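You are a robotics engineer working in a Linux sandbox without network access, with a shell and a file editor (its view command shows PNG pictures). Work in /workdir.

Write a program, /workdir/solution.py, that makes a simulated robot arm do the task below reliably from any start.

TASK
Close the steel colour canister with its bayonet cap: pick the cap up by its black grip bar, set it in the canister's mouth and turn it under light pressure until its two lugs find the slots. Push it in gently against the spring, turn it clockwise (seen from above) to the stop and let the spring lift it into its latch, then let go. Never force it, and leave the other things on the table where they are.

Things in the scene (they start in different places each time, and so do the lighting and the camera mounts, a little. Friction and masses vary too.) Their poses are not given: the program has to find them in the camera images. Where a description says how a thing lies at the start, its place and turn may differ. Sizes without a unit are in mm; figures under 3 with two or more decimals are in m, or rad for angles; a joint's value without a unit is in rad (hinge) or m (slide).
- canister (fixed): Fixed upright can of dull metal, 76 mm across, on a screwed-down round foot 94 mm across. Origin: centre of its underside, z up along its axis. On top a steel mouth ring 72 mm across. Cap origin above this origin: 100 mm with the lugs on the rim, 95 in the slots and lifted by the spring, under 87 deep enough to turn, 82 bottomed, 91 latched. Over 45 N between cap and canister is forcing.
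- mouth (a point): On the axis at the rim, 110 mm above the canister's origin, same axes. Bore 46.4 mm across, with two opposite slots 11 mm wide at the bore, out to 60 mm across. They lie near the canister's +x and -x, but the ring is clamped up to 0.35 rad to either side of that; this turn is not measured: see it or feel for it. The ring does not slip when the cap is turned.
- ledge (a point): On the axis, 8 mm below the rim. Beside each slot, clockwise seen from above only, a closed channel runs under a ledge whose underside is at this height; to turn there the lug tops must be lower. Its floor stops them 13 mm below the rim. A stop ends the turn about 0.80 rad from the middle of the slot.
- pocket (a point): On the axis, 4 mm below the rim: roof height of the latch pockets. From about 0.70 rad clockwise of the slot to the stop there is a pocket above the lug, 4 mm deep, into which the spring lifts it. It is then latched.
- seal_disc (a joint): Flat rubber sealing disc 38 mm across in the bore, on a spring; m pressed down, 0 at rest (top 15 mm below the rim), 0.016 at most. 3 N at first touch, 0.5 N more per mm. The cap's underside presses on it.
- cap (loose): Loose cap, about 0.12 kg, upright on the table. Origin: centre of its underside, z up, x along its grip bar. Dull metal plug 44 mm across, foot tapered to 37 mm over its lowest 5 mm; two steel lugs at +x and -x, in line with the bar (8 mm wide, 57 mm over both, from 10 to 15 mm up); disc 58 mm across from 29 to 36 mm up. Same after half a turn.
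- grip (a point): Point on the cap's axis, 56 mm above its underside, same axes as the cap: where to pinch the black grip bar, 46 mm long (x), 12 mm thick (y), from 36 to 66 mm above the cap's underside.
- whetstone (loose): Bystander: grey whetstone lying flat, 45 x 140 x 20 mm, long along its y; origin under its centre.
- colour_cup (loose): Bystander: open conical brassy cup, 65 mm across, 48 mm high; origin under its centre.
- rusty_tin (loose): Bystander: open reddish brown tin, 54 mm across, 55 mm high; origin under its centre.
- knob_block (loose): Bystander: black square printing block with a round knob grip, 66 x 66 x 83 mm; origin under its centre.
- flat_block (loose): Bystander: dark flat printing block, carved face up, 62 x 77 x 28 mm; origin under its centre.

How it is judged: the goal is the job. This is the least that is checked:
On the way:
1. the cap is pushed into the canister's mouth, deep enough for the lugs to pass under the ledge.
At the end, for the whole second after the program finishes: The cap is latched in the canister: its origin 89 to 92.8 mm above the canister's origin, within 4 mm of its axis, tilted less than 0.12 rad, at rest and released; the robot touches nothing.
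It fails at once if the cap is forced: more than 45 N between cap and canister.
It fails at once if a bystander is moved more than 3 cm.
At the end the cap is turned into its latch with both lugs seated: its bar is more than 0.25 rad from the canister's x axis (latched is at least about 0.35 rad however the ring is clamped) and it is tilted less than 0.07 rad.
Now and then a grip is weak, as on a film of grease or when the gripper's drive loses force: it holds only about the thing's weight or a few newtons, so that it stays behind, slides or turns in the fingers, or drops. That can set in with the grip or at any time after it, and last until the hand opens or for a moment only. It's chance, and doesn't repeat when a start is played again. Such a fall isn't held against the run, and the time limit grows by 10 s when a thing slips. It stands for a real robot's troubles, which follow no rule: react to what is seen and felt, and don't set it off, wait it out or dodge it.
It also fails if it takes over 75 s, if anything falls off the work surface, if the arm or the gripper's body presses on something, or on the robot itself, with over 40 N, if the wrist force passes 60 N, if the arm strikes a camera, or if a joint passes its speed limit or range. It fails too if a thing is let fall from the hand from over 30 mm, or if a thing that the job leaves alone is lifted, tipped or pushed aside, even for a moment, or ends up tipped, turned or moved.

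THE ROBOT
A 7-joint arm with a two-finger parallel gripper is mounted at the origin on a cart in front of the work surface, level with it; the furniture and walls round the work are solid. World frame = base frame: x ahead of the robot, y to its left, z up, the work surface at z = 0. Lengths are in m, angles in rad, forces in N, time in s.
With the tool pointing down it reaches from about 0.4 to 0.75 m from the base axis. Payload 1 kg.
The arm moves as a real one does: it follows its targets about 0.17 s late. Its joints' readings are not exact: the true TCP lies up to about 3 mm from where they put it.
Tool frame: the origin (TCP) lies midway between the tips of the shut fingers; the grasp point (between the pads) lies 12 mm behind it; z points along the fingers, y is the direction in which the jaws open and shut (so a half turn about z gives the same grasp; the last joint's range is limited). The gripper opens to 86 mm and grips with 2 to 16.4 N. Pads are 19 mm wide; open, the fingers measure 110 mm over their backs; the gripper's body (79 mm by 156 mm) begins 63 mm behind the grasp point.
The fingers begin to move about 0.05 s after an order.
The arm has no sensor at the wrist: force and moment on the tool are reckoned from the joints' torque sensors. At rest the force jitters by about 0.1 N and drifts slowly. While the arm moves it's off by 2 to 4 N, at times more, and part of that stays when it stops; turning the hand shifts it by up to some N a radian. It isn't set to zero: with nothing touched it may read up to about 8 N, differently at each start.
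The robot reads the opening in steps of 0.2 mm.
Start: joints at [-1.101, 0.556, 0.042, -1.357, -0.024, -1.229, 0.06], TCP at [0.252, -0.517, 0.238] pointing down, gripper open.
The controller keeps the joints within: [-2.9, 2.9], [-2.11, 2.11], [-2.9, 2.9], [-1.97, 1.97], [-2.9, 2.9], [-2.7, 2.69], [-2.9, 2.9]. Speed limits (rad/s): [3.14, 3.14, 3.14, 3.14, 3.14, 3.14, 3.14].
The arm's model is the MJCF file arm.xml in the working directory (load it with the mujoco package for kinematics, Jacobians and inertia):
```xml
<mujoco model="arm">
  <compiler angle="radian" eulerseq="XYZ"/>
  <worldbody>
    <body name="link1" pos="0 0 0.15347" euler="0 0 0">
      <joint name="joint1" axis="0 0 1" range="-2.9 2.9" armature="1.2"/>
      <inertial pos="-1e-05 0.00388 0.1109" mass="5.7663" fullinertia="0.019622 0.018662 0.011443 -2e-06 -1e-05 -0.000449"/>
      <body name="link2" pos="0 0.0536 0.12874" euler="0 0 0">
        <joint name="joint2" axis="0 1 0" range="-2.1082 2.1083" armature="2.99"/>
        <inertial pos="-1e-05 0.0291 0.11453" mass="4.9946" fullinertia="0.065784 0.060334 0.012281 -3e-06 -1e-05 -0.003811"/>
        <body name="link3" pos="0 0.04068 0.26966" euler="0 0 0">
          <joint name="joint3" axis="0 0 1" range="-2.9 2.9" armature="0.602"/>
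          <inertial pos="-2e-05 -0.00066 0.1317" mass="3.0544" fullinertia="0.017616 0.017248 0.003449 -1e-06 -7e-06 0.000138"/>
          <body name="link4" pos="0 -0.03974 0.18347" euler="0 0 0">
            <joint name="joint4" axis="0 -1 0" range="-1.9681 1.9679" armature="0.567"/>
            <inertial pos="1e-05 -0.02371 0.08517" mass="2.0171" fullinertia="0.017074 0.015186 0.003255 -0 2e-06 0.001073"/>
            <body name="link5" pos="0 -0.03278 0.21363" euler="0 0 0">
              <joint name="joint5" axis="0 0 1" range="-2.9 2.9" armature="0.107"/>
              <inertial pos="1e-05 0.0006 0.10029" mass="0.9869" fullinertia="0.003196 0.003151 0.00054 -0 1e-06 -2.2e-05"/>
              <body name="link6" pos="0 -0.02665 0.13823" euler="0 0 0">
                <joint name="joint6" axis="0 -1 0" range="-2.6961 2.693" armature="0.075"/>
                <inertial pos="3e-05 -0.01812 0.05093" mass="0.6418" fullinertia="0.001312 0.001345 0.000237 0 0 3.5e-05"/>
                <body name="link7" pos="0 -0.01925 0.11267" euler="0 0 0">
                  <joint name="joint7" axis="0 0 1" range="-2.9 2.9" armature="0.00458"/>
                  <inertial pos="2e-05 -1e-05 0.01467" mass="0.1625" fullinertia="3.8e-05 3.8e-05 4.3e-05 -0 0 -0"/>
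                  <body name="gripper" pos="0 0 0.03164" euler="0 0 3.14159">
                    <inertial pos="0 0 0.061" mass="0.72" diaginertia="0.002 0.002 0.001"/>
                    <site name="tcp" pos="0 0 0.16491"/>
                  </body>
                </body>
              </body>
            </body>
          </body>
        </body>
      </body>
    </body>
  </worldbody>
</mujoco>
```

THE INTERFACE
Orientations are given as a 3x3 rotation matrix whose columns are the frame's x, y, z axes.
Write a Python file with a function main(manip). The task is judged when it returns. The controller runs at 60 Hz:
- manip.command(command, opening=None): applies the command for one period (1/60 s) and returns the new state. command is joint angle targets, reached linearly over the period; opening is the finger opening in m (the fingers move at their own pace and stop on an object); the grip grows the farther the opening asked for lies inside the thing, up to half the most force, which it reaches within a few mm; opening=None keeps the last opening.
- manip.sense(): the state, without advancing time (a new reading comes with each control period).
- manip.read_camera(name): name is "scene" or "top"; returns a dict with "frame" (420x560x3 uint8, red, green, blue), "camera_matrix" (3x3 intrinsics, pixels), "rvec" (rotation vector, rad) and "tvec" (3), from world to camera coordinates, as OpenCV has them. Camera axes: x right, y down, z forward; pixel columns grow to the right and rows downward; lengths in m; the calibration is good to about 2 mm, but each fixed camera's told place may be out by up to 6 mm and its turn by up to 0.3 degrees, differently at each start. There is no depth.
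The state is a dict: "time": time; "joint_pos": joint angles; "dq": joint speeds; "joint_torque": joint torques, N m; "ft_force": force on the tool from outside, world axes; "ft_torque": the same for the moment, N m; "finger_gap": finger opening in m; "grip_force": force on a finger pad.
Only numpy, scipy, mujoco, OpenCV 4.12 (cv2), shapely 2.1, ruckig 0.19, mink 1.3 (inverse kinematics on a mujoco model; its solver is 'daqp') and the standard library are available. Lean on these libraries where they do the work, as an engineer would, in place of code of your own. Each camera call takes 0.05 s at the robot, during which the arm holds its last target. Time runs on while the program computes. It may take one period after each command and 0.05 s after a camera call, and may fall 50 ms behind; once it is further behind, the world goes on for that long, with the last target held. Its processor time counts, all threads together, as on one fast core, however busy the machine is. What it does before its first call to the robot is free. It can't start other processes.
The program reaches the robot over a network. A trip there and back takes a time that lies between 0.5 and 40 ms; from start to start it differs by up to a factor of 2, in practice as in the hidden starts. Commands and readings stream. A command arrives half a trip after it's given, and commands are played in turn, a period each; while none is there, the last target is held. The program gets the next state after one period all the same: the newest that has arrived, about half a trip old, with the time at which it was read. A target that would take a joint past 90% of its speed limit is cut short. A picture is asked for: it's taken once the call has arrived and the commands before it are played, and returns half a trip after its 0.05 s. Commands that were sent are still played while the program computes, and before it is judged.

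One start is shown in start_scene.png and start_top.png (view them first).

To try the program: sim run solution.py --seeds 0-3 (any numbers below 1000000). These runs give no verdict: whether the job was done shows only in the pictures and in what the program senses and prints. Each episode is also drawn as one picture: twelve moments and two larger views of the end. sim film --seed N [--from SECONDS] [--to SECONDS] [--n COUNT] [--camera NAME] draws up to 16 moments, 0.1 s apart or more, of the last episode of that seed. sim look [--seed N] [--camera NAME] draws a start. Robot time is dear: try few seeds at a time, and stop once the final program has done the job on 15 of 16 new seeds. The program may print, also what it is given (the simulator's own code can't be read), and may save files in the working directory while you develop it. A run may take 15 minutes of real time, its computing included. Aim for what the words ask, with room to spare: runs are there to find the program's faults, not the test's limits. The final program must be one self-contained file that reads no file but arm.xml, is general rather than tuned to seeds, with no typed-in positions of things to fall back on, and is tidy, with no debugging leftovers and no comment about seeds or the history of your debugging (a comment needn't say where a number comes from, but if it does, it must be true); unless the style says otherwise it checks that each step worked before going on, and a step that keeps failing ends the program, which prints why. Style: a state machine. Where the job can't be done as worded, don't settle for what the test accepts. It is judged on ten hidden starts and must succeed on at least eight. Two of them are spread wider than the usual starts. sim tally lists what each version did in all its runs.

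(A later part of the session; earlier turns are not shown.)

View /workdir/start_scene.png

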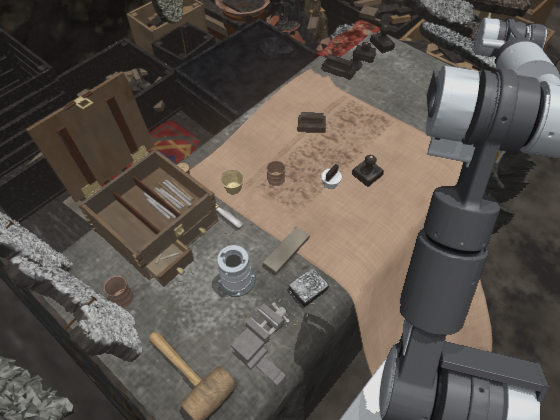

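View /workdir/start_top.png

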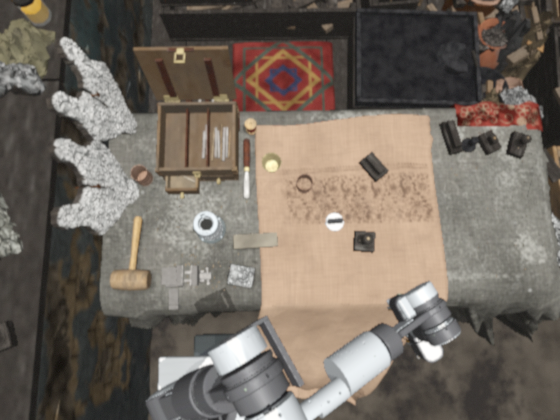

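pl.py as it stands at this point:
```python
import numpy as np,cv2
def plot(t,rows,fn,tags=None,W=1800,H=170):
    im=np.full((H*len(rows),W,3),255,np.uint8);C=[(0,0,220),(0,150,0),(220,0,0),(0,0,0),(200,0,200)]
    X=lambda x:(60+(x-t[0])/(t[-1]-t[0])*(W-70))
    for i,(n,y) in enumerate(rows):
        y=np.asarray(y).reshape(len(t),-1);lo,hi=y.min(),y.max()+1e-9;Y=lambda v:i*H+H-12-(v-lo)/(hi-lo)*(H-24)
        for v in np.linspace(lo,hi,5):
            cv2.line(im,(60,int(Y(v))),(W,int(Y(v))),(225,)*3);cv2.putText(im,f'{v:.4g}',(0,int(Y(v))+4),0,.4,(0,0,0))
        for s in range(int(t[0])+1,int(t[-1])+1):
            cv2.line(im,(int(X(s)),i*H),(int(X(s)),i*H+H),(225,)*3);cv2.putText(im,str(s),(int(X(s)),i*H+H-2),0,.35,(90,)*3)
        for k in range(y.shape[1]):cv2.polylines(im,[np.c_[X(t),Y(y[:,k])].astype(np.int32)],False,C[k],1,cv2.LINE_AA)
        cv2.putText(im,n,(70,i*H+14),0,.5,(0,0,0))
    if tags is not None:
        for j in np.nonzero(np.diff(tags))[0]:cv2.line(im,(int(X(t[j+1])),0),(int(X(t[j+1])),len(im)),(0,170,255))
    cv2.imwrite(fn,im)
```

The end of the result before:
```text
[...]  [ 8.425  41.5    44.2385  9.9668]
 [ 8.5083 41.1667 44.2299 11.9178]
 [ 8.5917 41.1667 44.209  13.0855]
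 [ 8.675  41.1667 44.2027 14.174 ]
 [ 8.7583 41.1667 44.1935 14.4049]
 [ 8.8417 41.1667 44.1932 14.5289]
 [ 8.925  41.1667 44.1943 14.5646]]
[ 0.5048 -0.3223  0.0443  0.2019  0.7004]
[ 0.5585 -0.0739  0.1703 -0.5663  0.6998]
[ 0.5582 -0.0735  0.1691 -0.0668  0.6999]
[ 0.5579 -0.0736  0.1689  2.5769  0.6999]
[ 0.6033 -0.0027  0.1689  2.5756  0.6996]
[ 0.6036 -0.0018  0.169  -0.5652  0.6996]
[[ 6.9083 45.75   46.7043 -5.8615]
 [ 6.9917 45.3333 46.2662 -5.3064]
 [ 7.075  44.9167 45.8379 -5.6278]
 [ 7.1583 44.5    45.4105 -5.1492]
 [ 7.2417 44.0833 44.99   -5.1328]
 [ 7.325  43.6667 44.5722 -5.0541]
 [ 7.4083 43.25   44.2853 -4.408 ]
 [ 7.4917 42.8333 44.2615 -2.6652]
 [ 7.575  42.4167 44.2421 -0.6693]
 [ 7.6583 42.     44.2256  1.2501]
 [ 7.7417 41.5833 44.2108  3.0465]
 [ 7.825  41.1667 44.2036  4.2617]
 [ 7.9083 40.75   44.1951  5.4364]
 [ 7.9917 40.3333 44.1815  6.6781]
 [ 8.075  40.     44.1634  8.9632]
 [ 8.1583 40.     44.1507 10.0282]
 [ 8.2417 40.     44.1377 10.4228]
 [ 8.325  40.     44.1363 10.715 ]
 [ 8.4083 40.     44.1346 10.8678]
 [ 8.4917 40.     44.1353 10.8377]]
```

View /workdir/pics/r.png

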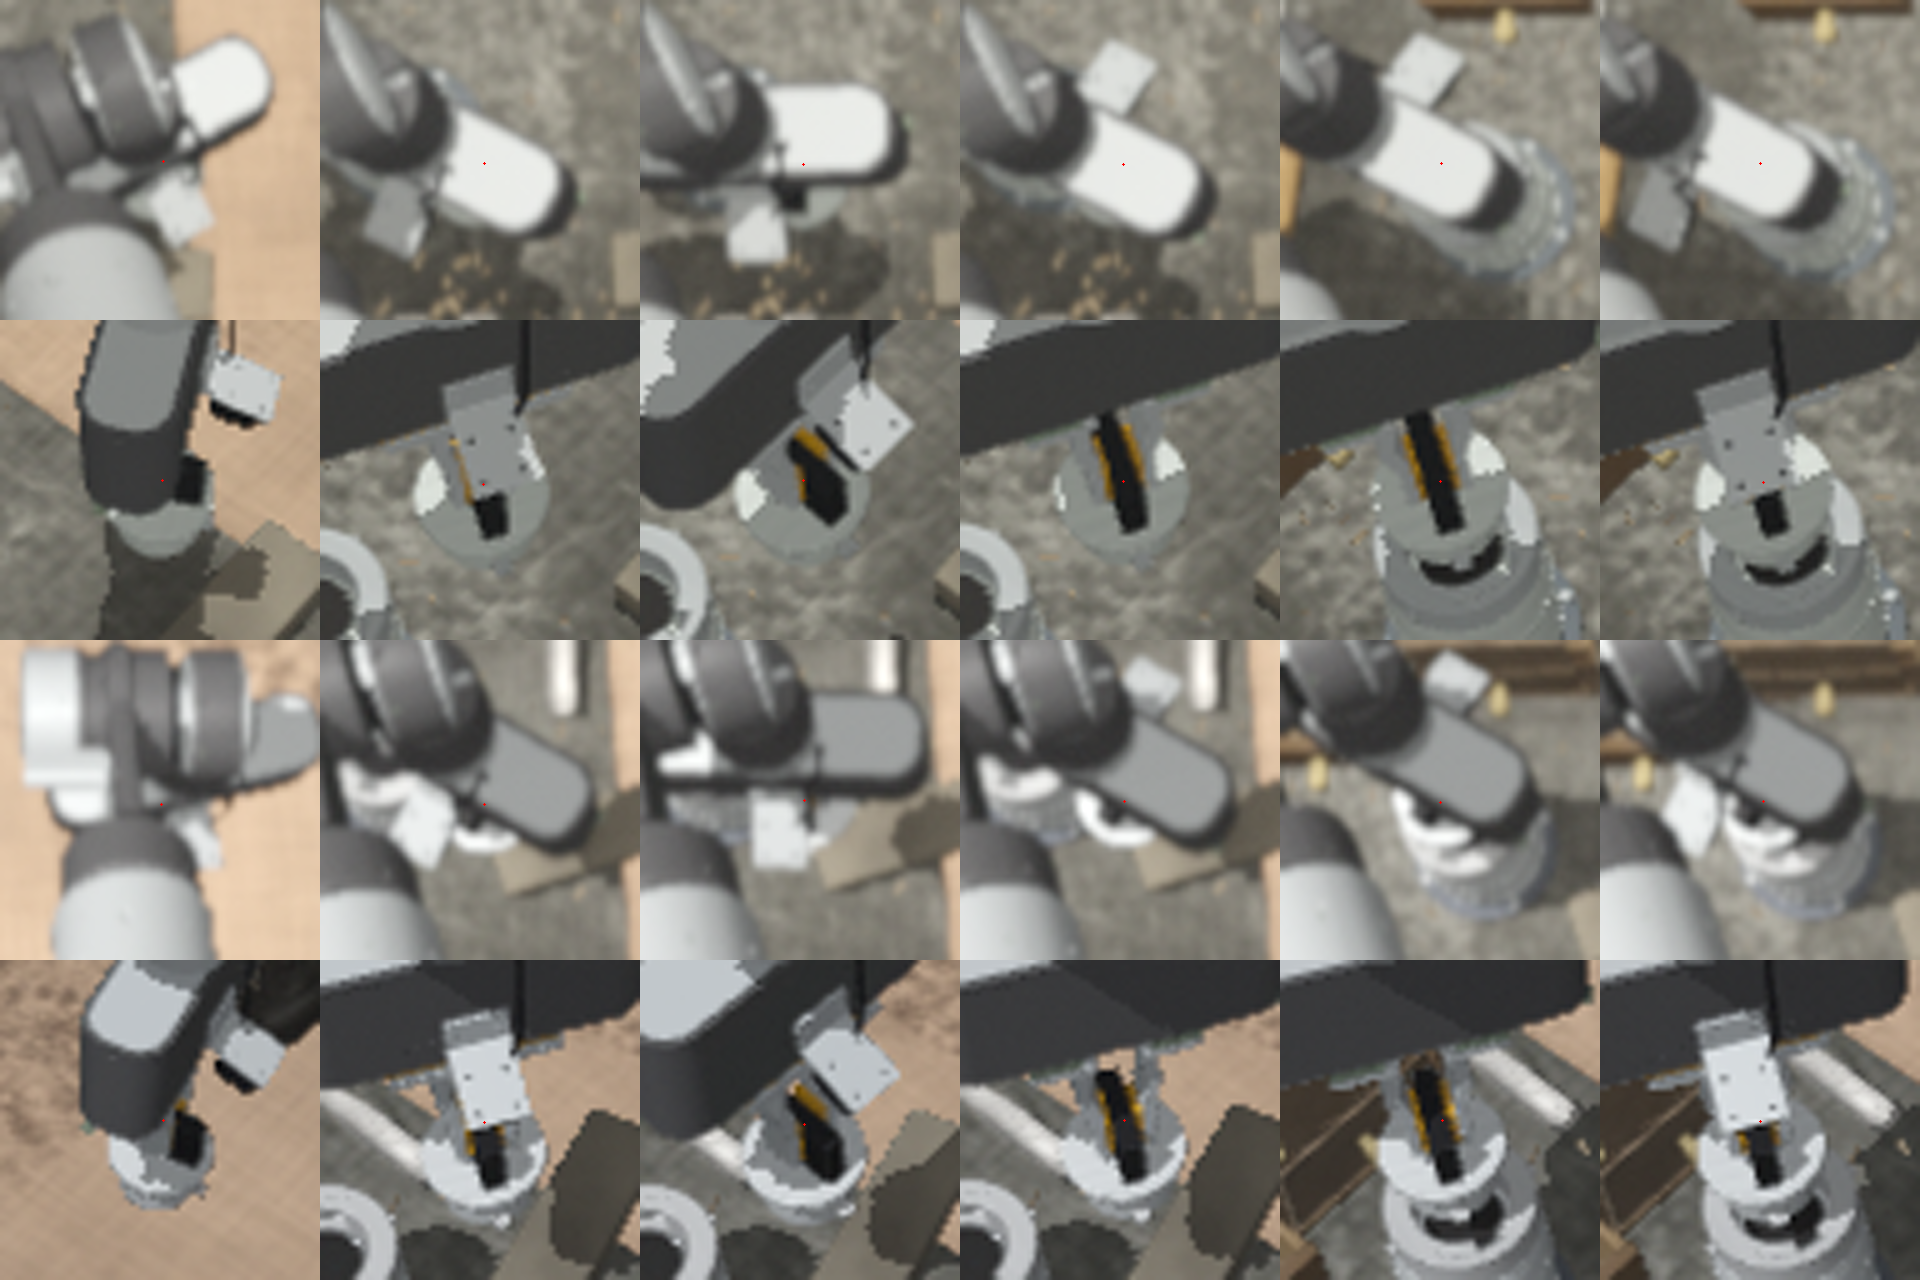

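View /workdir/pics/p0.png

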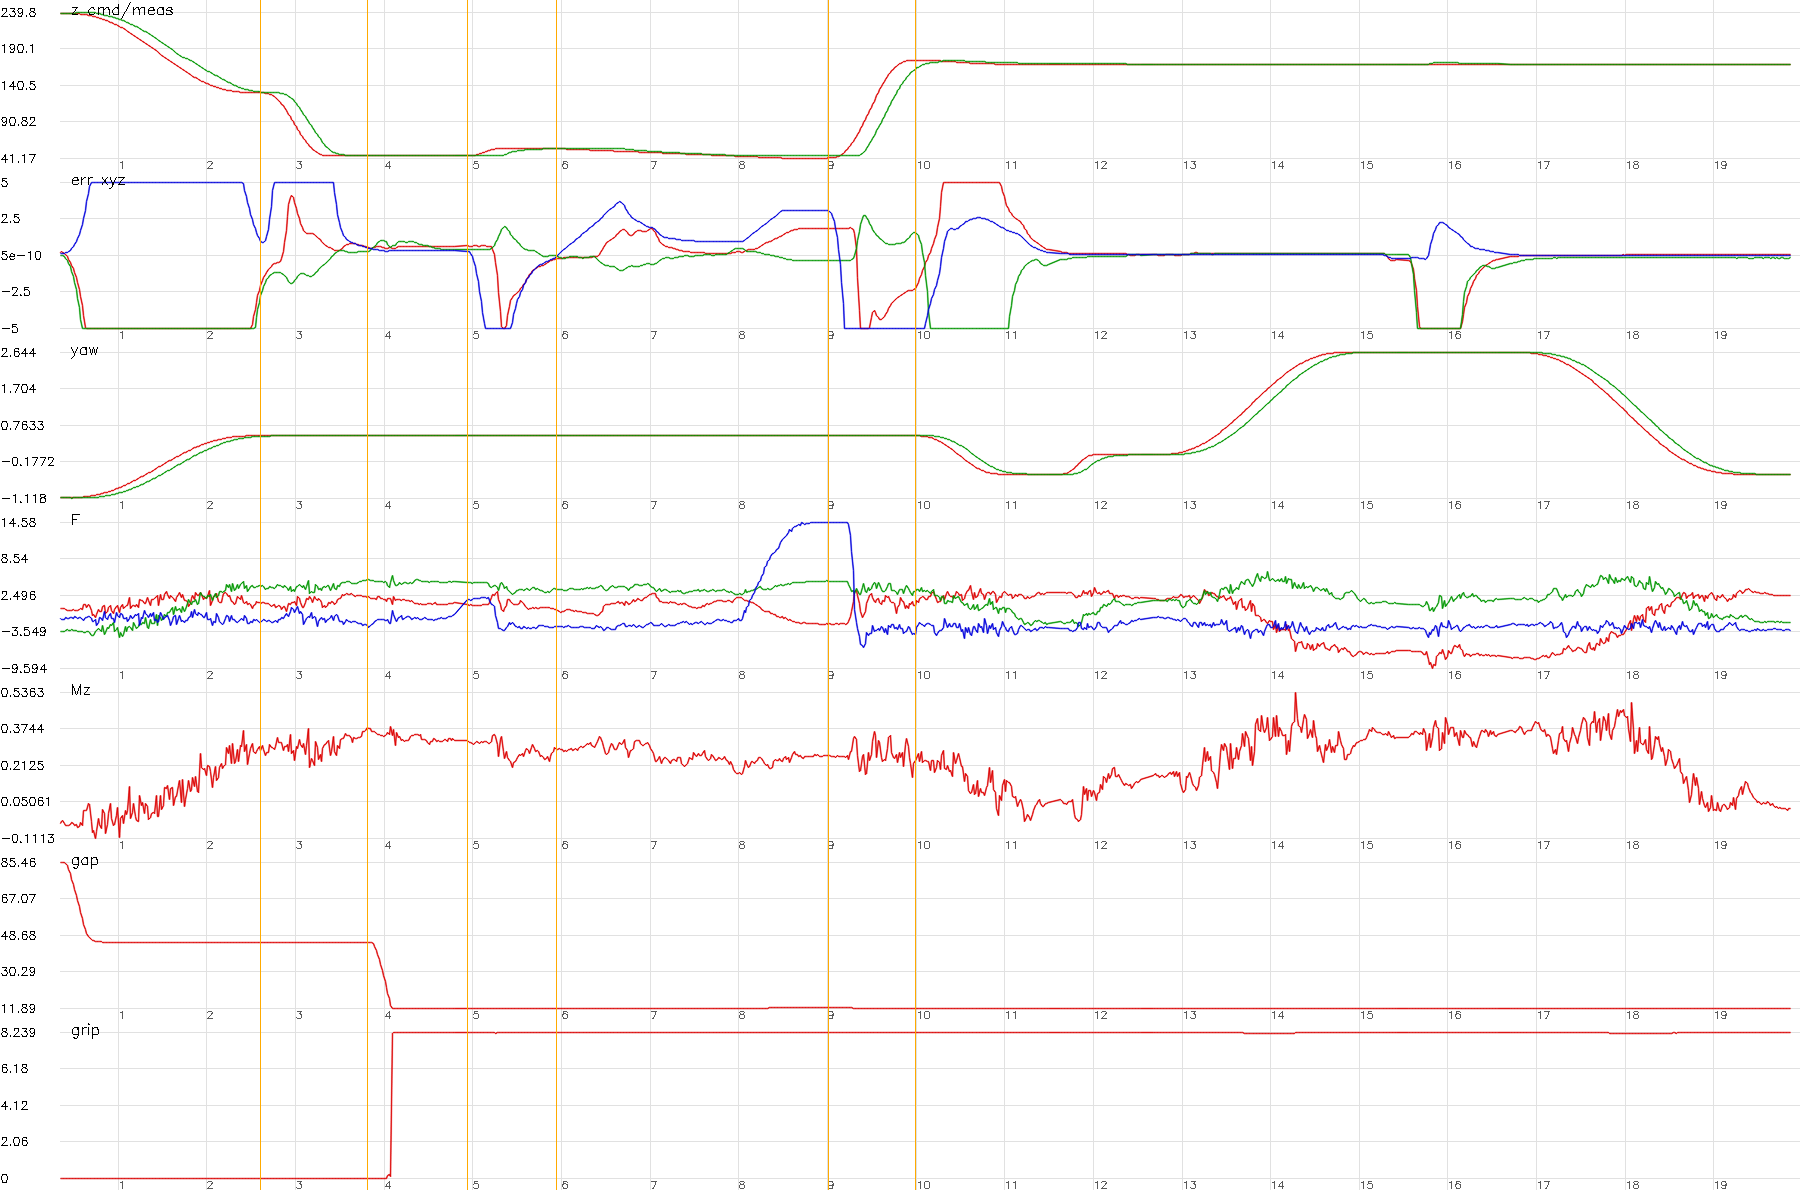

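```bash
cd /workdir; cat > solution.py <<'E'
"""Close the colour canister with its bayonet cap.

A state machine: SURVEY, GRASP, CARRY, ALIGN, SET, SEEK, PUSH, TURN, LATCH, RELEASE, INSPECT.
A step that fails goes to PUT_DOWN or RELEASE; INSPECT then looks where the cap is and either
confirms the latch or takes the job up again from there.

Object poses are (x, y, z, yaw) of the origin. Hand poses are (x, y, z, yaw, joint 3) of the
TCP, pointing down, with its x along the grip bar. Clockwise is falling yaw.
"""
from collections import Counter, deque

import cv2
import mink
import mujoco
import numpy as np
from scipy.ndimage import gaussian_filter1d, map_coordinates

DT = 1 / 60
TIME_LIMIT = 75.0
MAX_FAILURES = 3                    # of any one step

# Canister and cap, m and rad.
RIM_Z, RING_R, BORE_R, SEAL_R = 0.110, 0.036, 0.0232, 0.019
DISC_R, DISC_LOW, DISC_TOP = 0.029, 0.029, 0.036
BAR_HALF, BAR_TOP = (0.023, 0.006), 0.066
POCKET_TURN, STOP_TURN = 0.70, 0.80

# Heights of the cap's origin.
CARRY_Z, ON_RIM_Z, IN_SLOTS_Z, LATCHED_Z, UNDER_LEDGE_Z, TURN_Z = 0.134, 0.100, 0.095, 0.091, 0.087, 0.0845

# The hand.
PINCH_Z = 0.044                     # TCP above the cap's origin: the grip point less 12 mm
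CLEAR_Z = 0.215                     # TCP height that clears everything, the seated cap too
OPEN, SHUT = 0.045, 0.0
ELBOW_ASIDE = 0.7                   # joint 3 that keeps the elbow out of the scene camera's way
LIGHT_PRESS, MAX_PRESS = 4.0, 22.0  # N

GOOD_FIT = 0.5                      # least mean edge contrast of a model that is believed


class Setback(Exception):
    """A step did not work; the job can be taken up again."""


class GiveUp(Exception):
    """The job cannot go on."""


def rot_z(a):
    c, s = np.cos(a), np.sin(a)
    return np.array([[c, -s, 0], [s, c, 0], [0, 0, 1.0]])


def heading(a):
    return np.array([np.cos(a), np.sin(a)])


def half_turn(a, near=0.0):
    """The angle equal to a, but for half turns, that lies closest to near."""
    return near + (a - near + np.pi / 2) % np.pi - np.pi / 2


# ---------------------------------------------------------------- vision

def circle(r, z, n=48):
    a = np.arange(n) * 2 * np.pi / n
    return np.c_[r * np.cos(a), r * np.sin(a), np.full(n, z)]


BAR = np.array([[x * BAR_HALF[0], y * BAR_HALF[1], z]
                for x in (-1, 1) for y in (-1, 1) for z in (DISC_TOP, BAR_TOP)])
DISC = np.r_[circle(DISC_R, DISC_TOP), circle(DISC_R, DISC_LOW)]


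def placed(verts, pose):
    return verts @ rot_z(pose[3]).T + pose[:3]


class View:
    """One calibrated picture in grey: np.min over the colours brings out metal, np.max black."""

    def __init__(self, shot, grey=np.min):
        self.K = np.asarray(shot["camera_matrix"], float)
        self.R = cv2.Rodrigues(np.asarray(shot["rvec"], float))[0]
        self.t = np.asarray(shot["tvec"], float).ravel()
        self.eye = -self.R.T @ self.t
        self.grey = grey(cv2.split(np.asarray(shot["frame"])), axis=0).astype(np.float32)
        self.smooth = cv2.GaussianBlur(self.grey, (0, 0), 0.6)

    def project(self, pts):
        u = (pts @ self.R.T + self.t) @ self.K.T
        return u[..., :2] / u[..., 2:]

    def sample(self, uv):
        return map_coordinates(self.smooth, [uv[..., 1], uv[..., 0]], order=1, mode="nearest")

    def slope(self, point):
        """Level travel per metre of height along the line of sight through a point."""
        ray = self.eye - point
        return ray[:2] / ray[2]

    def plan(self, xs, ys, z):
        """The picture laid onto the level plane at height z."""
        x, y = np.meshgrid(xs, ys, indexing="ij")
        uv = self.project(np.stack([x, y, np.full_like(x, z)], -1)).astype(np.float32)
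        return cv2.remap(self.grey, uv[..., 0], uv[..., 1], cv2.INTER_LINEAR,
                         borderMode=cv2.BORDER_REPLICATE)

    def outline(self, verts, bright, behind=None):
        """Points on a convex body's outline, and their image normals from bright to dark."""
        uv = self.project(verts)
        a = cv2.convexHull(uv.astype(np.float32), returnPoints=False).ravel()
        b = np.roll(a, -1)
        side = uv[b] - uv[a]
        length = np.linalg.norm(side, axis=1)
        count = np.maximum(1, np.round(length)).astype(int)
        k = np.repeat(np.arange(len(a)), count)
        share = np.concatenate([(np.arange(n) + 0.5) / n for n in count])
        pts = verts[a[k]] + share[:, None] * (verts[b[k]] - verts[a[k]])
        at = self.project(pts)
        normal = side[k, ::-1] * [1, -1] / length[k, None]
        outward = np.sign(np.sum(normal * (at - uv.mean(0)), axis=1))[:, None]
        normal *= outward if bright else -outward
        if behind is None:
            return pts, normal
        cover = cv2.convexHull(self.project(behind).astype(np.float32))
        seen = [cv2.pointPolygonTest(cover, (float(u), float(v)), True) < -1 for u, v in at]
        return pts[seen], normal[seen]

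    def contrast(self, uv, normal):
        """The bright-to-dark step across edge points, saturating at -1 and 1."""
        return np.tanh((self.sample(uv - 0.7 * normal) - self.sample(uv + 0.7 * normal)) / 40)


def join(*edges):
    return tuple(np.concatenate(part) for part in zip(*edges))


def canister_edges(view, pose):
    return join(view.outline(placed(circle(RING_R, RIM_Z), pose), bright=True),
                view.outline(placed(circle(BORE_R, RIM_Z), pose), bright=False))


def cap_edges(view, pose):
    bar = placed(BAR, pose)
    return join(view.outline(placed(DISC, pose), bright=True, behind=bar),
                view.outline(bar, bright=False))


def bar_end_edges(view, pose):
    """The end of a held bar that sticks out of the fingers towards the camera."""
    pts, normal = view.outline(placed(BAR, pose), bright=False)
    along = heading(pose[3])
    along *= np.sign(along @ (view.eye - pose[:3])[:2])
    seen = (pts - pose[:3])[:, :2] @ along > 0.012
    return pts[seen], normal[seen]


def level_shifts(reach, step=0.002):
    g = np.arange(-reach, reach + step / 2, step)
    return np.stack(np.meshgrid(g, g, [0.0], [0.0]), -1).reshape(-1, 4)


def shift_scores(view, edges, pose, shifts):
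    """How well a model's edges match the picture after each of some small shifts."""
    pts, normal = edges(view, pose)
    moves = view.project(pts.mean(0) + shifts[:, :3]) - view.project(pts.mean(0))
    return view.contrast(view.project(pts) + moves[:, None], normal).mean(1)


def edge_equations(view, edges, pose, width):
    """Weighted linear equations for the change of pose that puts a model on the nearest edges."""
    pts, normal = edges(view, pose)
    uv = view.project(pts)
    along = np.arange(-3, 3.01, 0.25)
    line = uv[:, None] + along[:, None] * normal[:, None]
    step = view.sample(line - 0.5 * normal[:, None]) - view.sample(line + 0.5 * normal[:, None])
    peak = (step * np.exp(-0.5 * (along / (1.5 * width)) ** 2)).argmax(1)
    mass = np.maximum(step, 0) ** 2 * (np.abs(along - along[peak, None]) <= 1)
    miss = mass @ along / (mass.sum(1) + 1e-6)
    strength = np.clip(step[np.arange(len(pts)), peak] / 25, 0, 1)
    weight = np.sqrt(strength / (1 + (miss / (0.6 * width)) ** 2))
    motions = [*np.eye(3), np.cross([0, 0, 1.0], pts - pose[:3])]
    jac = np.stack([np.sum((view.project(pts + 1e-4 * m) - uv) * normal, 1) / 1e-4
                    for m in motions], 1)
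    return jac * weight[:, None], miss * weight


def refine(sightings, edges, params):
    """Fit params so that the model at pose + basis @ params matches each (view, pose, basis)."""
    for width in (1.5, 1.5, 1.0, 1.0, 0.8):
        rows = []
        for view, pose, basis in sightings:
            jac, miss = edge_equations(view, edges, pose + basis @ params, width)
            rows.append((jac @ basis, miss))
        params = params + np.linalg.lstsq(*join(*rows), rcond=1e-4)[0]
    score = np.mean([shift_scores(view, edges, pose + basis @ params, np.zeros((1, 4)))
                     for view, pose, basis in sightings])
    return params, score


def fit(view, edges, guesses, reach, free):
    """The best pose within reach of any of the guesses, and its score."""
    shifts = level_shifts(reach)
    scores = np.array([shift_scores(view, edges, g, shifts) for g in guesses])
    i, j = np.unravel_index(scores.argmax(), scores.shape)
    start, basis = guesses[i] + shifts[j], np.eye(4)[:, free]
    change, score = refine([(view, start, basis)], edges, np.zeros(len(free)))
    return start + basis @ change, score


def candidates(view, z, patterns, count=5):
    """The places in front of the robot where patterns match best on the plane at height z."""
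    px, half = 0.003, 14
    xs, ys = np.arange(0.20, 0.90, px), np.arange(-0.70, 0.60, px)
    plan = view.plan(xs, ys, z)
    match = np.max([cv2.matchTemplate(plan, cv2.GaussianBlur(p.astype(np.float32), (0, 0), 1.0),
                                      cv2.TM_CCOEFF_NORMED)
                    for p in patterns(*np.mgrid[-half:half + 1, -half:half + 1] * px)], axis=0)
    for _ in range(count):
        i, j = np.unravel_index(match.argmax(), match.shape)
        yield np.array([xs[i + half], ys[j + half], 0, 0])
        match[max(i - 10, 0):i + 11, max(j - 10, 0):j + 11] = -1


def canister_patterns(x, y):
    r = np.hypot(x, y)
    yield np.select([r < SEAL_R, r < BORE_R, r < RING_R], [-1, 0, 1], 0)


def cap_patterns(x, y):
    for c, s in map(heading, np.arange(8) * np.pi / 8):
        bar = (abs(c * x + s * y) < BAR_HALF[0]) & (abs(c * y - s * x) < BAR_HALF[1])
        yield np.select([bar, np.hypot(x, y) < DISC_R], [-0.7, 1], 0)


class Sighting:
    """A thing's pose as each of the two cameras has it; they differ by their mounting errors."""

    def __init__(self, top, scene):
        (self.top, top_score), (self.scene, scene_score) = top, scene
        self.score = min(top_score, scene_score)
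        self.mean = (self.top + self.scene) / 2


def find_canister(top, scene):
    found = [Sighting(fit(top, canister_edges, [guess], 0.008, [0, 1]),
                      fit(scene, canister_edges, [guess], 0.026, [0, 1]))
             for guess in candidates(top, RIM_Z, canister_patterns)]
    return max(found, key=lambda s: s.score)


def find_slots(view, canister):
    """Heading of the two dark notches in the mouth ring."""
    a = np.arange(180) * np.pi / 90
    band = np.array([circle(r, RIM_Z, len(a)) for r in np.linspace(0.025, 0.0285, 4)])
    ring = view.sample(view.project(band + canister[:3])).mean(0)
    dark = np.clip(1 - ring / np.median(ring), 0, 0.3).reshape(2, -1).mean(0)
    return half_turn(a[gaussian_filter1d(dark, 3.5, mode="wrap").argmax()])


def fit_cap(top, scene, guess):
    turns = [np.r_[guess[:3], yaw] for yaw in np.arange(12) * np.pi / 12]
    from_top = fit(top, cap_edges, turns, 0.008, [0, 1, 3])
    return Sighting(from_top, fit(scene, cap_edges, [from_top[0]], 0.030, [0, 1, 3]))


def find_cap(top, scene):
    found = [fit_cap(top, scene, guess) for guess in candidates(top, DISC_TOP, cap_patterns)]
    return max(found, key=lambda s: s.score)


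def cap_from_canister(top, scene, cap, canister):
    """The cap's origin relative to the canister's, in which the cameras' errors cancel."""
    point = cap.mean[:3] + [0, 0, DISC_TOP]
    slopes = top.slope(point), scene.slope(point)
    offsets = (cap.top - canister.top)[:2], (cap.scene - canister.scene)[:2]
    apart = slopes[0] - slopes[1]
    rise = apart @ (offsets[1] - offsets[0]) / (apart @ apart)
    return np.r_[offsets[0] + rise * slopes[0], cap.mean[2] + rise]


def fit_held_cap(pictures):
    """From (view, pose of a cap held dead centre) at several hand angles: how far the camera
    misplaces things (x, y), how far along its bar the cap sits in the hand, and the score."""
    sightings = [(view, pose, np.c_[np.eye(4)[:, :2], np.r_[heading(pose[3]), 0, 0]])
                 for view, pose in pictures]
    shifts, slides = level_shifts(0.018), np.arange(-0.012, 0.0121, 0.003)
    scores = np.array([sum(shift_scores(view, bar_end_edges, pose + basis[:, 2] * slide, shifts)
                           for view, pose, basis in sightings) for slide in slides])
    i, j = np.unravel_index(scores.argmax(), scores.shape)
    params, score = refine(sightings, bar_end_edges, np.r_[shifts[j, :2], slides[i]])
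    return params[:2], params[2], score


# ---------------------------------------------------------------- the arm

class Arm:
    """Streams hand poses to the robot and keeps its latest readings."""

    def __init__(self, manip):
        self.manip = manip
        self.model = mujoco.MjModel.from_xml_path("arm.xml")
        self.model.jnt_range[:] += [0.02, -0.02]
        self.data = mujoco.MjData(self.model)
        self.config = mink.Configuration(self.model)
        self.reach = mink.FrameTask("tcp", "site", position_cost=100.0, orientation_cost=20.0)
        self.elbow = mink.PostureTask(self.model, cost=[0, 0, 0.2, 0, 0, 0, 0])
        self.limits = [mink.ConfigurationLimit(self.model),
                       mink.VelocityLimit(self.model, {f"joint{i}": 2.4 for i in range(1, 8)})]
        self.opening = None
        self.wrenches = deque(maxlen=15)
        self.note(manip.sense())
        self.config.update(np.array(self.state["joint_pos"], float))
        self.target = self.pose.copy()
        self.home = self.pose.copy()

    def hand_pose(self, q):
        self.data.qpos[:] = q
        mujoco.mj_kinematics(self.model, self.data)
        axes = self.data.site("tcp").xmat
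        about = q[0] + q[2] - q[4] - q[6]       # tells which whole turn the yaw is in
        yaw = about + (np.arctan2(axes[3], axes[0]) - about + np.pi) % (2 * np.pi) - np.pi
        return np.r_[self.data.site("tcp").xpos, yaw, q[2]]

    def note(self, state):
        self.state = state
        self.time, self.gap = state["time"], state["finger_gap"]
        self.pose = self.hand_pose(state["joint_pos"])
        self.wrenches.append(np.r_[state["ft_force"], state["ft_torque"][2]])

    def wrench(self, periods=4):
        """Mean force (x, y, z) and moment about z over the last periods."""
        return np.mean(list(self.wrenches)[-periods:], axis=0)

    def step(self, target):
        """Command a hand pose for one period."""
        turn = mink.SO3.from_matrix(rot_z(target[3]) @ np.diag([1.0, -1, -1]))
        self.reach.set_target(mink.SE3.from_rotation_and_translation(turn, target[:3].copy()))
        self.elbow.set_target(np.full(7, target[4]))
        speed = mink.solve_ik(self.config, [self.reach, self.elbow], DT, "daqp", 1e-4,
                              limits=self.limits)
        self.config.integrate_inplace(speed, DT)
        if np.linalg.norm(self.hand_pose(self.config.q)[:3] - target[:3]) > 0.005:
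            raise GiveUp(f"{np.round(target[:3], 3)} is out of the arm's reach")
        self.target = np.array(target)
        self.note(self.manip.command(self.config.q, self.opening))

    def wait(self, seconds, check=None):
        for _ in range(round(seconds / DT)):
            self.step(self.target)
            if check:
                check()

    def move(self, goal, speed=0.3, spin=1.8, check=None):
        """A smooth move that arcs round the base. If check raises a Setback, brake first."""
        start, goal = self.target, np.array(goal, float)
        ends = np.array([np.r_[np.hypot(*p[:2]), np.arctan2(p[1], p[0]), p[2:]] for p in (start, goal)])
        seconds = max(0.35, 1.875 * np.linalg.norm((goal - start)[:3]) / speed,
                      1.875 * np.abs(goal - start)[3:].max() / spin)
        u, rate, setback = 0.0, 1.0, None
        while u < 1 and rate > 0:
            u = min(1.0, u + rate * DT / seconds)
            at = ends[0] + (ends[1] - ends[0]) * u ** 3 * (10 - 15 * u + 6 * u * u)
            self.step(np.r_[at[0] * heading(at[1]), at[2:]])
            if setback:
                rate -= DT / 0.15
            elif check:
                try:
                    check()
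                except Setback as error:
                    setback = error
        if setback:
            raise setback

    def move_to_height(self, z, **options):
        self.move(np.r_[self.target[:2], z, self.target[3:]], **options)

    def settle(self, within=0.0008, check=None):
        """Wait, a second at most, for the arm to catch up with its target."""
        for _ in range(60):
            lag = self.target - self.pose
            if np.linalg.norm(lag[:3]) < within and abs(lag[3]) < 0.005:
                return
            self.wait(DT, check)

    def look(self, camera, grey=np.min):
        return View(self.manip.read_camera(camera), grey)


# ---------------------------------------------------------------- the job

class Job:
    """Each state is a method that returns the next state, or None when the job is done."""

    def __init__(self, manip):
        self.arm = Arm(manip)
        self.deadline = TIME_LIMIT - 3
        self.canister = None        # Sighting
        self.toward_camera = None   # heading from the scene camera to the canister
        self.slots = None           # heading of the slots, as seen
        self.mouth = None           # the canister's axis (x, y) as the arm reckons
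        self.cap = None             # where to grasp the cap, as the arm reckons
        self.in_slots = False       # whether the cap to be grasped has its lugs in the ring
        self.free_spot = None       # where the cap stood at first
        self.slide = 0.0            # the cap's axis from the TCP, along the bar
        self.pinch = PINCH_Z        # the TCP above the cap's origin
        self.entry = None           # hand's yaw with the lugs in the slots
        self.zero = np.zeros(4)     # wrench read with nothing touched
        self.bar_gap = None         # finger gap with the bar held squarely

    def run(self):
        recovery = {self.survey: self.survey, self.carry: self.put_down, self.align: self.put_down,
                    self.set_in: self.put_down, self.seek: self.put_down, self.inspect: self.inspect}
        state, failures = self.survey, Counter()
        try:
            while state:
                name = state.__name__.upper()
                print(f"{self.arm.time:5.1f} s  {name}")
                try:
                    state = state()
                except Setback as setback:
                    print(f"         {name} failed: {setback}")
                    failures[name] += 1
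                    if failures[name] >= MAX_FAILURES:
                        raise GiveUp(f"{name} keeps failing: {setback}") from setback
                    state = recovery.get(state, self.release)
            print("Done: the cap is latched.")
        except GiveUp as reason:
            print(f"Gave up: {reason}")

    # ---- what is felt

    def load(self):
        """Wrench on the hand from contact."""
        return self.arm.wrench() - self.zero

    def holding(self):
        return self.arm.gap > BAR_HALF[1]

    def check_held(self):
        if not self.holding():
            raise Setback("the cap has left the fingers")

    def check_free(self):
        if self.load()[2] > 8:
            raise Setback("the hand touched something on its way down")

    def cap_z(self):
        return self.arm.pose[2] - self.pinch

    def over_mouth(self, z, yaw):
        """The hand pose that puts the held cap on the canister's axis."""
        return np.r_[self.mouth - self.slide * heading(yaw), z + self.pinch, yaw, ELBOW_ASIDE]

    def creep(self, rise=0.0, spin=0.0):
        """One period of slow motion along and about the canister's axis."""
        target = self.arm.target
        self.arm.step(self.over_mouth(target[2] - self.pinch + rise * DT, target[3] + spin * DT))
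        self.check_held()
        if np.linalg.norm(self.load()[:3]) > MAX_PRESS:
            raise Setback("too much force on the cap")

    def press_rate(self, force):
        """Vertical speed that builds up a pressure; it backs off only when well past it."""
        short = force - self.load()[2]
        return -0.0009 * (max(short, 0) + min(short + 5, 0))

    def periods(self, seconds, trouble):
        """Control periods for a step that has to end within some seconds."""
        yield from range(round(seconds / DT))
        raise Setback(trouble)

    # ---- states

    def survey(self):
        """Find the canister, its slots and the cap."""
        top, scene = self.arm.look("top"), self.arm.look("scene")
        self.canister, cap = find_canister(top, scene), find_cap(top, scene)
        if min(self.canister.score, cap.score) < GOOD_FIT:
            raise Setback(f"fit of the canister {self.canister.score:.2f}, of the cap {cap.score:.2f}")
        self.slots = find_slots(scene, self.canister.scene)
        self.mouth = self.canister.mean[:2].copy()
        sight = self.mouth - scene.eye[:2]
        self.toward_camera = np.arctan2(sight[1], sight[0])
        self.cap, self.free_spot = cap.mean, cap.mean[:2]
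        return self.grasp

    def grasp(self):
        """Pinch the grip bar from above."""
        arm = self.arm
        yaw = half_turn(self.cap[3], self.slots - STOP_TURN / 2)
        at = np.r_[self.cap[:2], self.cap[2] + PINCH_Z, yaw, ELBOW_ASIDE]
        arm.opening = OPEN
        arm.move(np.r_[at[:2], max(0.13, at[2] + 0.06), at[3:]], speed=0.45)
        self.zero = arm.wrench(15)
        arm.move_to_height(at[2] + 0.028, speed=0.2, check=self.check_free)
        arm.move(at, speed=0.06, check=self.check_free)
        arm.settle(check=self.check_free)
        self.zero = arm.wrench(10)
        arm.opening = SHUT
        arm.wait(0.55)
        if abs(arm.gap - 2 * BAR_HALF[1]) > 0.003:
            raise Setback(f"the fingers stopped at {arm.gap * 1000:.1f} mm, not on the bar")
        self.bar_gap, self.slide, self.pinch = arm.gap, 0.0, arm.pose[2] - self.cap[2]
        if self.in_slots:
            self.entry = self.slots
            return self.push
        return self.carry

    def carry(self):
        """Lift the cap over everything on the table and bring it above the mouth."""
        arm = self.arm
        arm.move_to_height(CARRY_Z + self.pinch, speed=0.25, check=self.check_held)
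        arm.move(self.over_mouth(CARRY_Z, self.toward_camera - 0.55), speed=0.25, check=self.check_held)
        return self.align

    def align(self):
        """Picture the held cap above the mouth at three angles, to tie the camera to the arm."""
        arm, pictures = self.arm, []
        for turn in (-0.55, 0.0, 0.55):
            if pictures:
                arm.move(self.over_mouth(CARRY_Z, self.toward_camera + turn), check=self.check_held)
            arm.settle(check=self.check_held)
            view = arm.look("scene", np.max)
            arm.wait(3 * DT, self.check_held)
            pictures.append((view, arm.pose[:4] - [0, 0, self.pinch, 0]))
        error, slide, score = fit_held_cap(pictures)
        print(f"         camera off by {np.round(error * 1000, 1)} mm, cap {slide * 1000:.1f} mm "
              f"along its bar, fit {score:.2f}")
        if score < GOOD_FIT:
            raise Setback("the cap does not hang squarely in the fingers")
        self.mouth, self.slide = self.canister.scene[:2] - error, slide
        return self.set_in

    def set_in(self):
        """Lower the plug into the bore until the lugs rest on the rim, short of the slots."""
        arm = self.arm
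        arm.move(self.over_mouth(CARRY_Z - 0.004, self.slots + 0.25), speed=0.05, check=self.check_held)
        arm.wait(0.3, self.check_held)
        self.zero = arm.wrench(10)
        pressed = 0
        for _ in self.periods(8, "the cap met nothing"):
            load, z = self.load(), self.cap_z()
            if z > RIM_Z + 0.005 and load[2] < 3:
                self.zero += 0.03 * load
                self.creep(rise=-0.014)
                continue
            # The tapered foot steers the hand: give way sideways.
            side = np.linalg.norm(load[:2])
            self.mouth += 0.001 * DT * load[:2] * max(side - 2, 0) / max(side, 2)
            entering = z > ON_RIM_Z + 0.003
            self.creep(rise=max(self.press_rate(2 * LIGHT_PRESS if entering else LIGHT_PRESS), -0.007))
            pressed = pressed + 1 if load[2] > 0.7 * LIGHT_PRESS else 0
            if pressed > 90:
                raise Setback(f"the cap stopped {(z - ON_RIM_Z) * 1000:.0f} mm too high")
            if pressed > 8 and not entering:
                return self.seek

    def seek(self):
        """Turn clockwise under light pressure until the lugs drop into the slots."""
        arm = self.arm
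        rest = self.cap_z()
        print(f"         resting at {rest * 1000:.1f} mm")
        for _ in self.periods(8, "the lugs did not drop"):
            if arm.target[3] < self.slots - 0.35:
                raise Setback("no slots were felt where they were seen")
            sunk = rest - self.cap_z()
            if sunk > 0.003:
                self.pinch += rest - ON_RIM_Z
                self.entry = arm.pose[3]
                print(f"         slots felt at {self.entry:.2f} rad, seen at {self.slots:.2f}")
                return self.push
            # The pressure goes when the lugs are over the slots, and the turn pauses with it.
            borne = np.clip((self.load()[2] - 1.5) / 1.5, 0, 1) * (sunk < 0.001)
            self.creep(rise=self.press_rate(LIGHT_PRESS + 1), spin=-0.2 * borne)

    def push(self):
        """Push in against the spring until the lugs are between the ledge and the floor."""
        for _ in self.periods(5, "the cap does not go in"):
            left = self.cap_z() - TURN_Z
            if left < 0.0004:
                break
            if self.load()[2] > 16:
                raise Setback(f"the cap jammed at {self.cap_z() * 1000:.0f} mm")
            self.creep(rise=-np.clip(2 * left, 0.002, 0.007))
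        print(f"         spring pushes with {self.load()[2]:.1f} N")
        if self.load()[2] < 4.5:
            raise Setback("the cap slides in the fingers")
        return self.turn

    def turn(self):
        """Turn clockwise until the stop begins to twist the bar in the fingers."""
        arm = self.arm
        for _ in self.periods(6, "the turn did not end"):
            turned = self.entry - arm.pose[3]
            twist = (arm.gap - self.bar_gap) / 0.019
            if twist > 0.035:
                break
            if turned > STOP_TURN + 0.2:
                raise Setback("no stop was felt")
            self.creep(spin=-0.5 if turned < 0.5 else -0.2)
        print(f"         stopped after {turned - twist:.2f} rad")
        self.stop = arm.pose[3] + twist
        if turned - twist < POCKET_TURN - 0.1:
            raise Setback("the turn was blocked short of the pockets")
        return self.latch

    def latch(self):
        """Ease off the stop and rise with the spring until the pockets take its force."""
        arm = self.arm
        arm.move(self.over_mouth(arm.target[2] - self.pinch, self.stop + 0.015), check=self.check_held)
        for _ in self.periods(5, "the spring's force did not end"):
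            if self.load()[2] < 1.5 or self.cap_z() > LATCHED_Z:
                break
            self.creep(rise=0.005)
        print(f"         rose to {self.cap_z() * 1000:.1f} mm")
        return self.release

    def put_down(self):
        """Stand a badly held cap back on the table, to take it afresh."""
        arm = self.arm
        if self.holding():
            arm.move_to_height(CARRY_Z + self.pinch, speed=0.15, check=self.check_held)
            arm.move(np.r_[self.free_spot, arm.target[2:]], check=self.check_held)
            arm.move_to_height(0.028 + PINCH_Z, speed=0.2, check=self.check_held)
            arm.wait(0.3)
            self.zero = arm.wrench(10)
            while self.load()[2] < 3 and arm.pose[2] > PINCH_Z - 0.006:
                arm.step(arm.target - [0, 0, 0.014 * DT, 0, 0])
            arm.step(np.r_[arm.target[:2], arm.pose[2], arm.target[3:]])
        return self.release

    def release(self):
        """Let go and leave both cameras' view."""
        arm = self.arm
        arm.opening = OPEN
        arm.wait(0.4)
        arm.move_to_height(max(CLEAR_Z, arm.target[2]), speed=0.3)
        arm.move(arm.home, speed=0.6)
        return self.inspect

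    def inspect(self):
        """See whether the cap is latched, and if not, where to take it up again."""
        top, scene = self.arm.look("top"), self.arm.look("scene")
        cap = fit_cap(top, scene, self.canister.top + [0, 0, LATCHED_Z, 0])
        on_canister = cap.score > GOOD_FIT
        if not on_canister:
            cap = find_cap(top, scene)
        if cap.score < GOOD_FIT:
            raise Setback("no upright cap is in sight")
        offset = cap_from_canister(top, scene, cap, self.canister)
        turned = half_turn(self.slots - cap.mean[3], STOP_TURN / 2)
        print(f"         cap at {np.round(offset * 1000, 1)} mm from the canister, "
              f"{turned:.2f} rad past the slots, fit {cap.score:.2f}")
        centred = on_canister and np.linalg.norm(offset[:2]) < 0.004
        if centred and abs(offset[2] - LATCHED_Z) < 0.0025 and turned > POCKET_TURN - 0.08:
            return None
        if self.arm.time > self.deadline:
            raise GiveUp("no time is left for another try")
        self.in_slots = centred and offset[2] < ON_RIM_Z - 0.0025
        if self.in_slots:
            self.cap = np.r_[self.mouth, IN_SLOTS_Z if offset[2] > LATCHED_Z else UNDER_LEDGE_Z, cap.mean[3]]
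        elif offset[2] < 0.012:
            self.cap = cap.mean + np.r_[self.mouth - self.canister.mean[:2], 0, 0]
        else:
            self.cap = np.r_[self.mouth + offset[:2], offset[2], cap.mean[3]]
        return self.grasp


def main(manip):
    Job(manip).run()
E
cat > a2.py <<'E'
import pickle,glob,time
from solution import *
np.set_printoptions(precision=2,suppress=True)
for f in sorted(glob.glob('data/e2*')):
  L,shots,can,cap=pickle.load(open(f,'rb'))
  P=[(View(s['scene'],np.max),p[:4]-[0,0,.0443,0]) for p,s in shots[2:]]
  for ids in((0,1),(0,2),(0,1,2),(3,4),(1,2)):
    t=time.time();b,e,s=fit_held_cap([P[i] for i in ids]);print(ids,b*1e3,round(e*1e3,2),s,time.time()-t)
  print('cam diff/2',(can['scene']-can['top'])*500)
E
python a2.py
cat > devtail.py <<'E'

import pickle as _p, hashlib as _h
class _Spy:
    def __init__(s,m): s.m=m; s.log=[]; s.shots=[]; s.job=None; s.tag=0
    def sense(s): return s.m.sense()
    def read_camera(s,n):
        r=s.m.read_camera(n); s.shots.append((n,s.job.arm.time,s.job.arm.pose.copy(),r)); return r
    def command(s,q,o=None):
        st=s.m.command(q,o); j=s.job; a=j.arm
        s.log.append(np.r_[st['time'],s.tag,a.target[:4],a.hand_pose(st['joint_pos'])[:4],np.r_[st['ft_force'],st['ft_torque'][2]]-j.zero,st['finger_gap'],st['grip_force'],j.pinch]); return st
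def main(manip):
    import builtins
    spy=_Spy(manip); job=spy.job=Job(spy)
    def pr(*a):
        if ' s  ' in str(a[0]): spy.tag+=1
        builtins.print(*a)
    globals()['print']=pr
    try: job.run()
    finally:
        h=_h.md5(np.asarray(spy.shots[0][3]['tvec']).tobytes()).hexdigest()[:6]; builtins.print('log',h)
        _p.dump((np.array(spy.log),spy.shots),open(f'/workdir/data/r_{h}.pkl','wb'))
E
cat > a3.py <<'E'
import pickle,sys;from pl import *
L,shots=pickle.load(open(f'data/r_{sys.argv[1]}.pkl','rb'))
if len(sys.argv)>2:L=L[(L[:,0]>float(sys.argv[2]))&(L[:,0]<float(sys.argv[3]))]
plot(L[:,0],[('capz cmd/meas',(L[:,[4,8]]-L[:,[16]])*1e3),('err xyz',np.clip((L[:,6:9]-L[:,2:5])*1e3,-5,5)),('yaw',L[:,[5,9]]),('F',L[:,10:13]),('Mz',L[:,13]),('gap',np.clip(L[:,14]*1e3,10,15)),('grip',L[:,15])],'pics/p.png',L[:,1])
E
```

```text
(0, 1) [1.94 0.56] 0.45 0.84231216 0.01572871208190918
(0, 2) [ 2.9  -0.09] -0.75 0.8476311 0.01610565185546875
(0, 1, 2) [2.96 0.04] -0.57 0.8567942 0.02160191535949707
(3, 4) [ 2.93 -0.85] -0.42 0.7850032 0.017645597457885742
(1, 2) [ 3.12 -0.07] -0.41 0.8881078 0.015345573425292969
cam diff/2 [ 2.96 -2.46  0.    0.  ]
(0, 1) [-5.47  6.81] 1.17 0.92155707 0.014660835266113281
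(0, 2) [-3.77  5.64] -1.03 0.91897273 0.014508724212646484
(0, 1, 2) [-3.68  5.87] -0.67 0.91671634 0.01967644691467285
(3, 4) [-3.4   4.88] -0.88 0.9105333 0.016004323959350586
(1, 2) [-3.5   5.88] -0.54 0.9181569 0.014208316802978516
cam diff/2 [-5.23  3.45  0.    0.  ]
```

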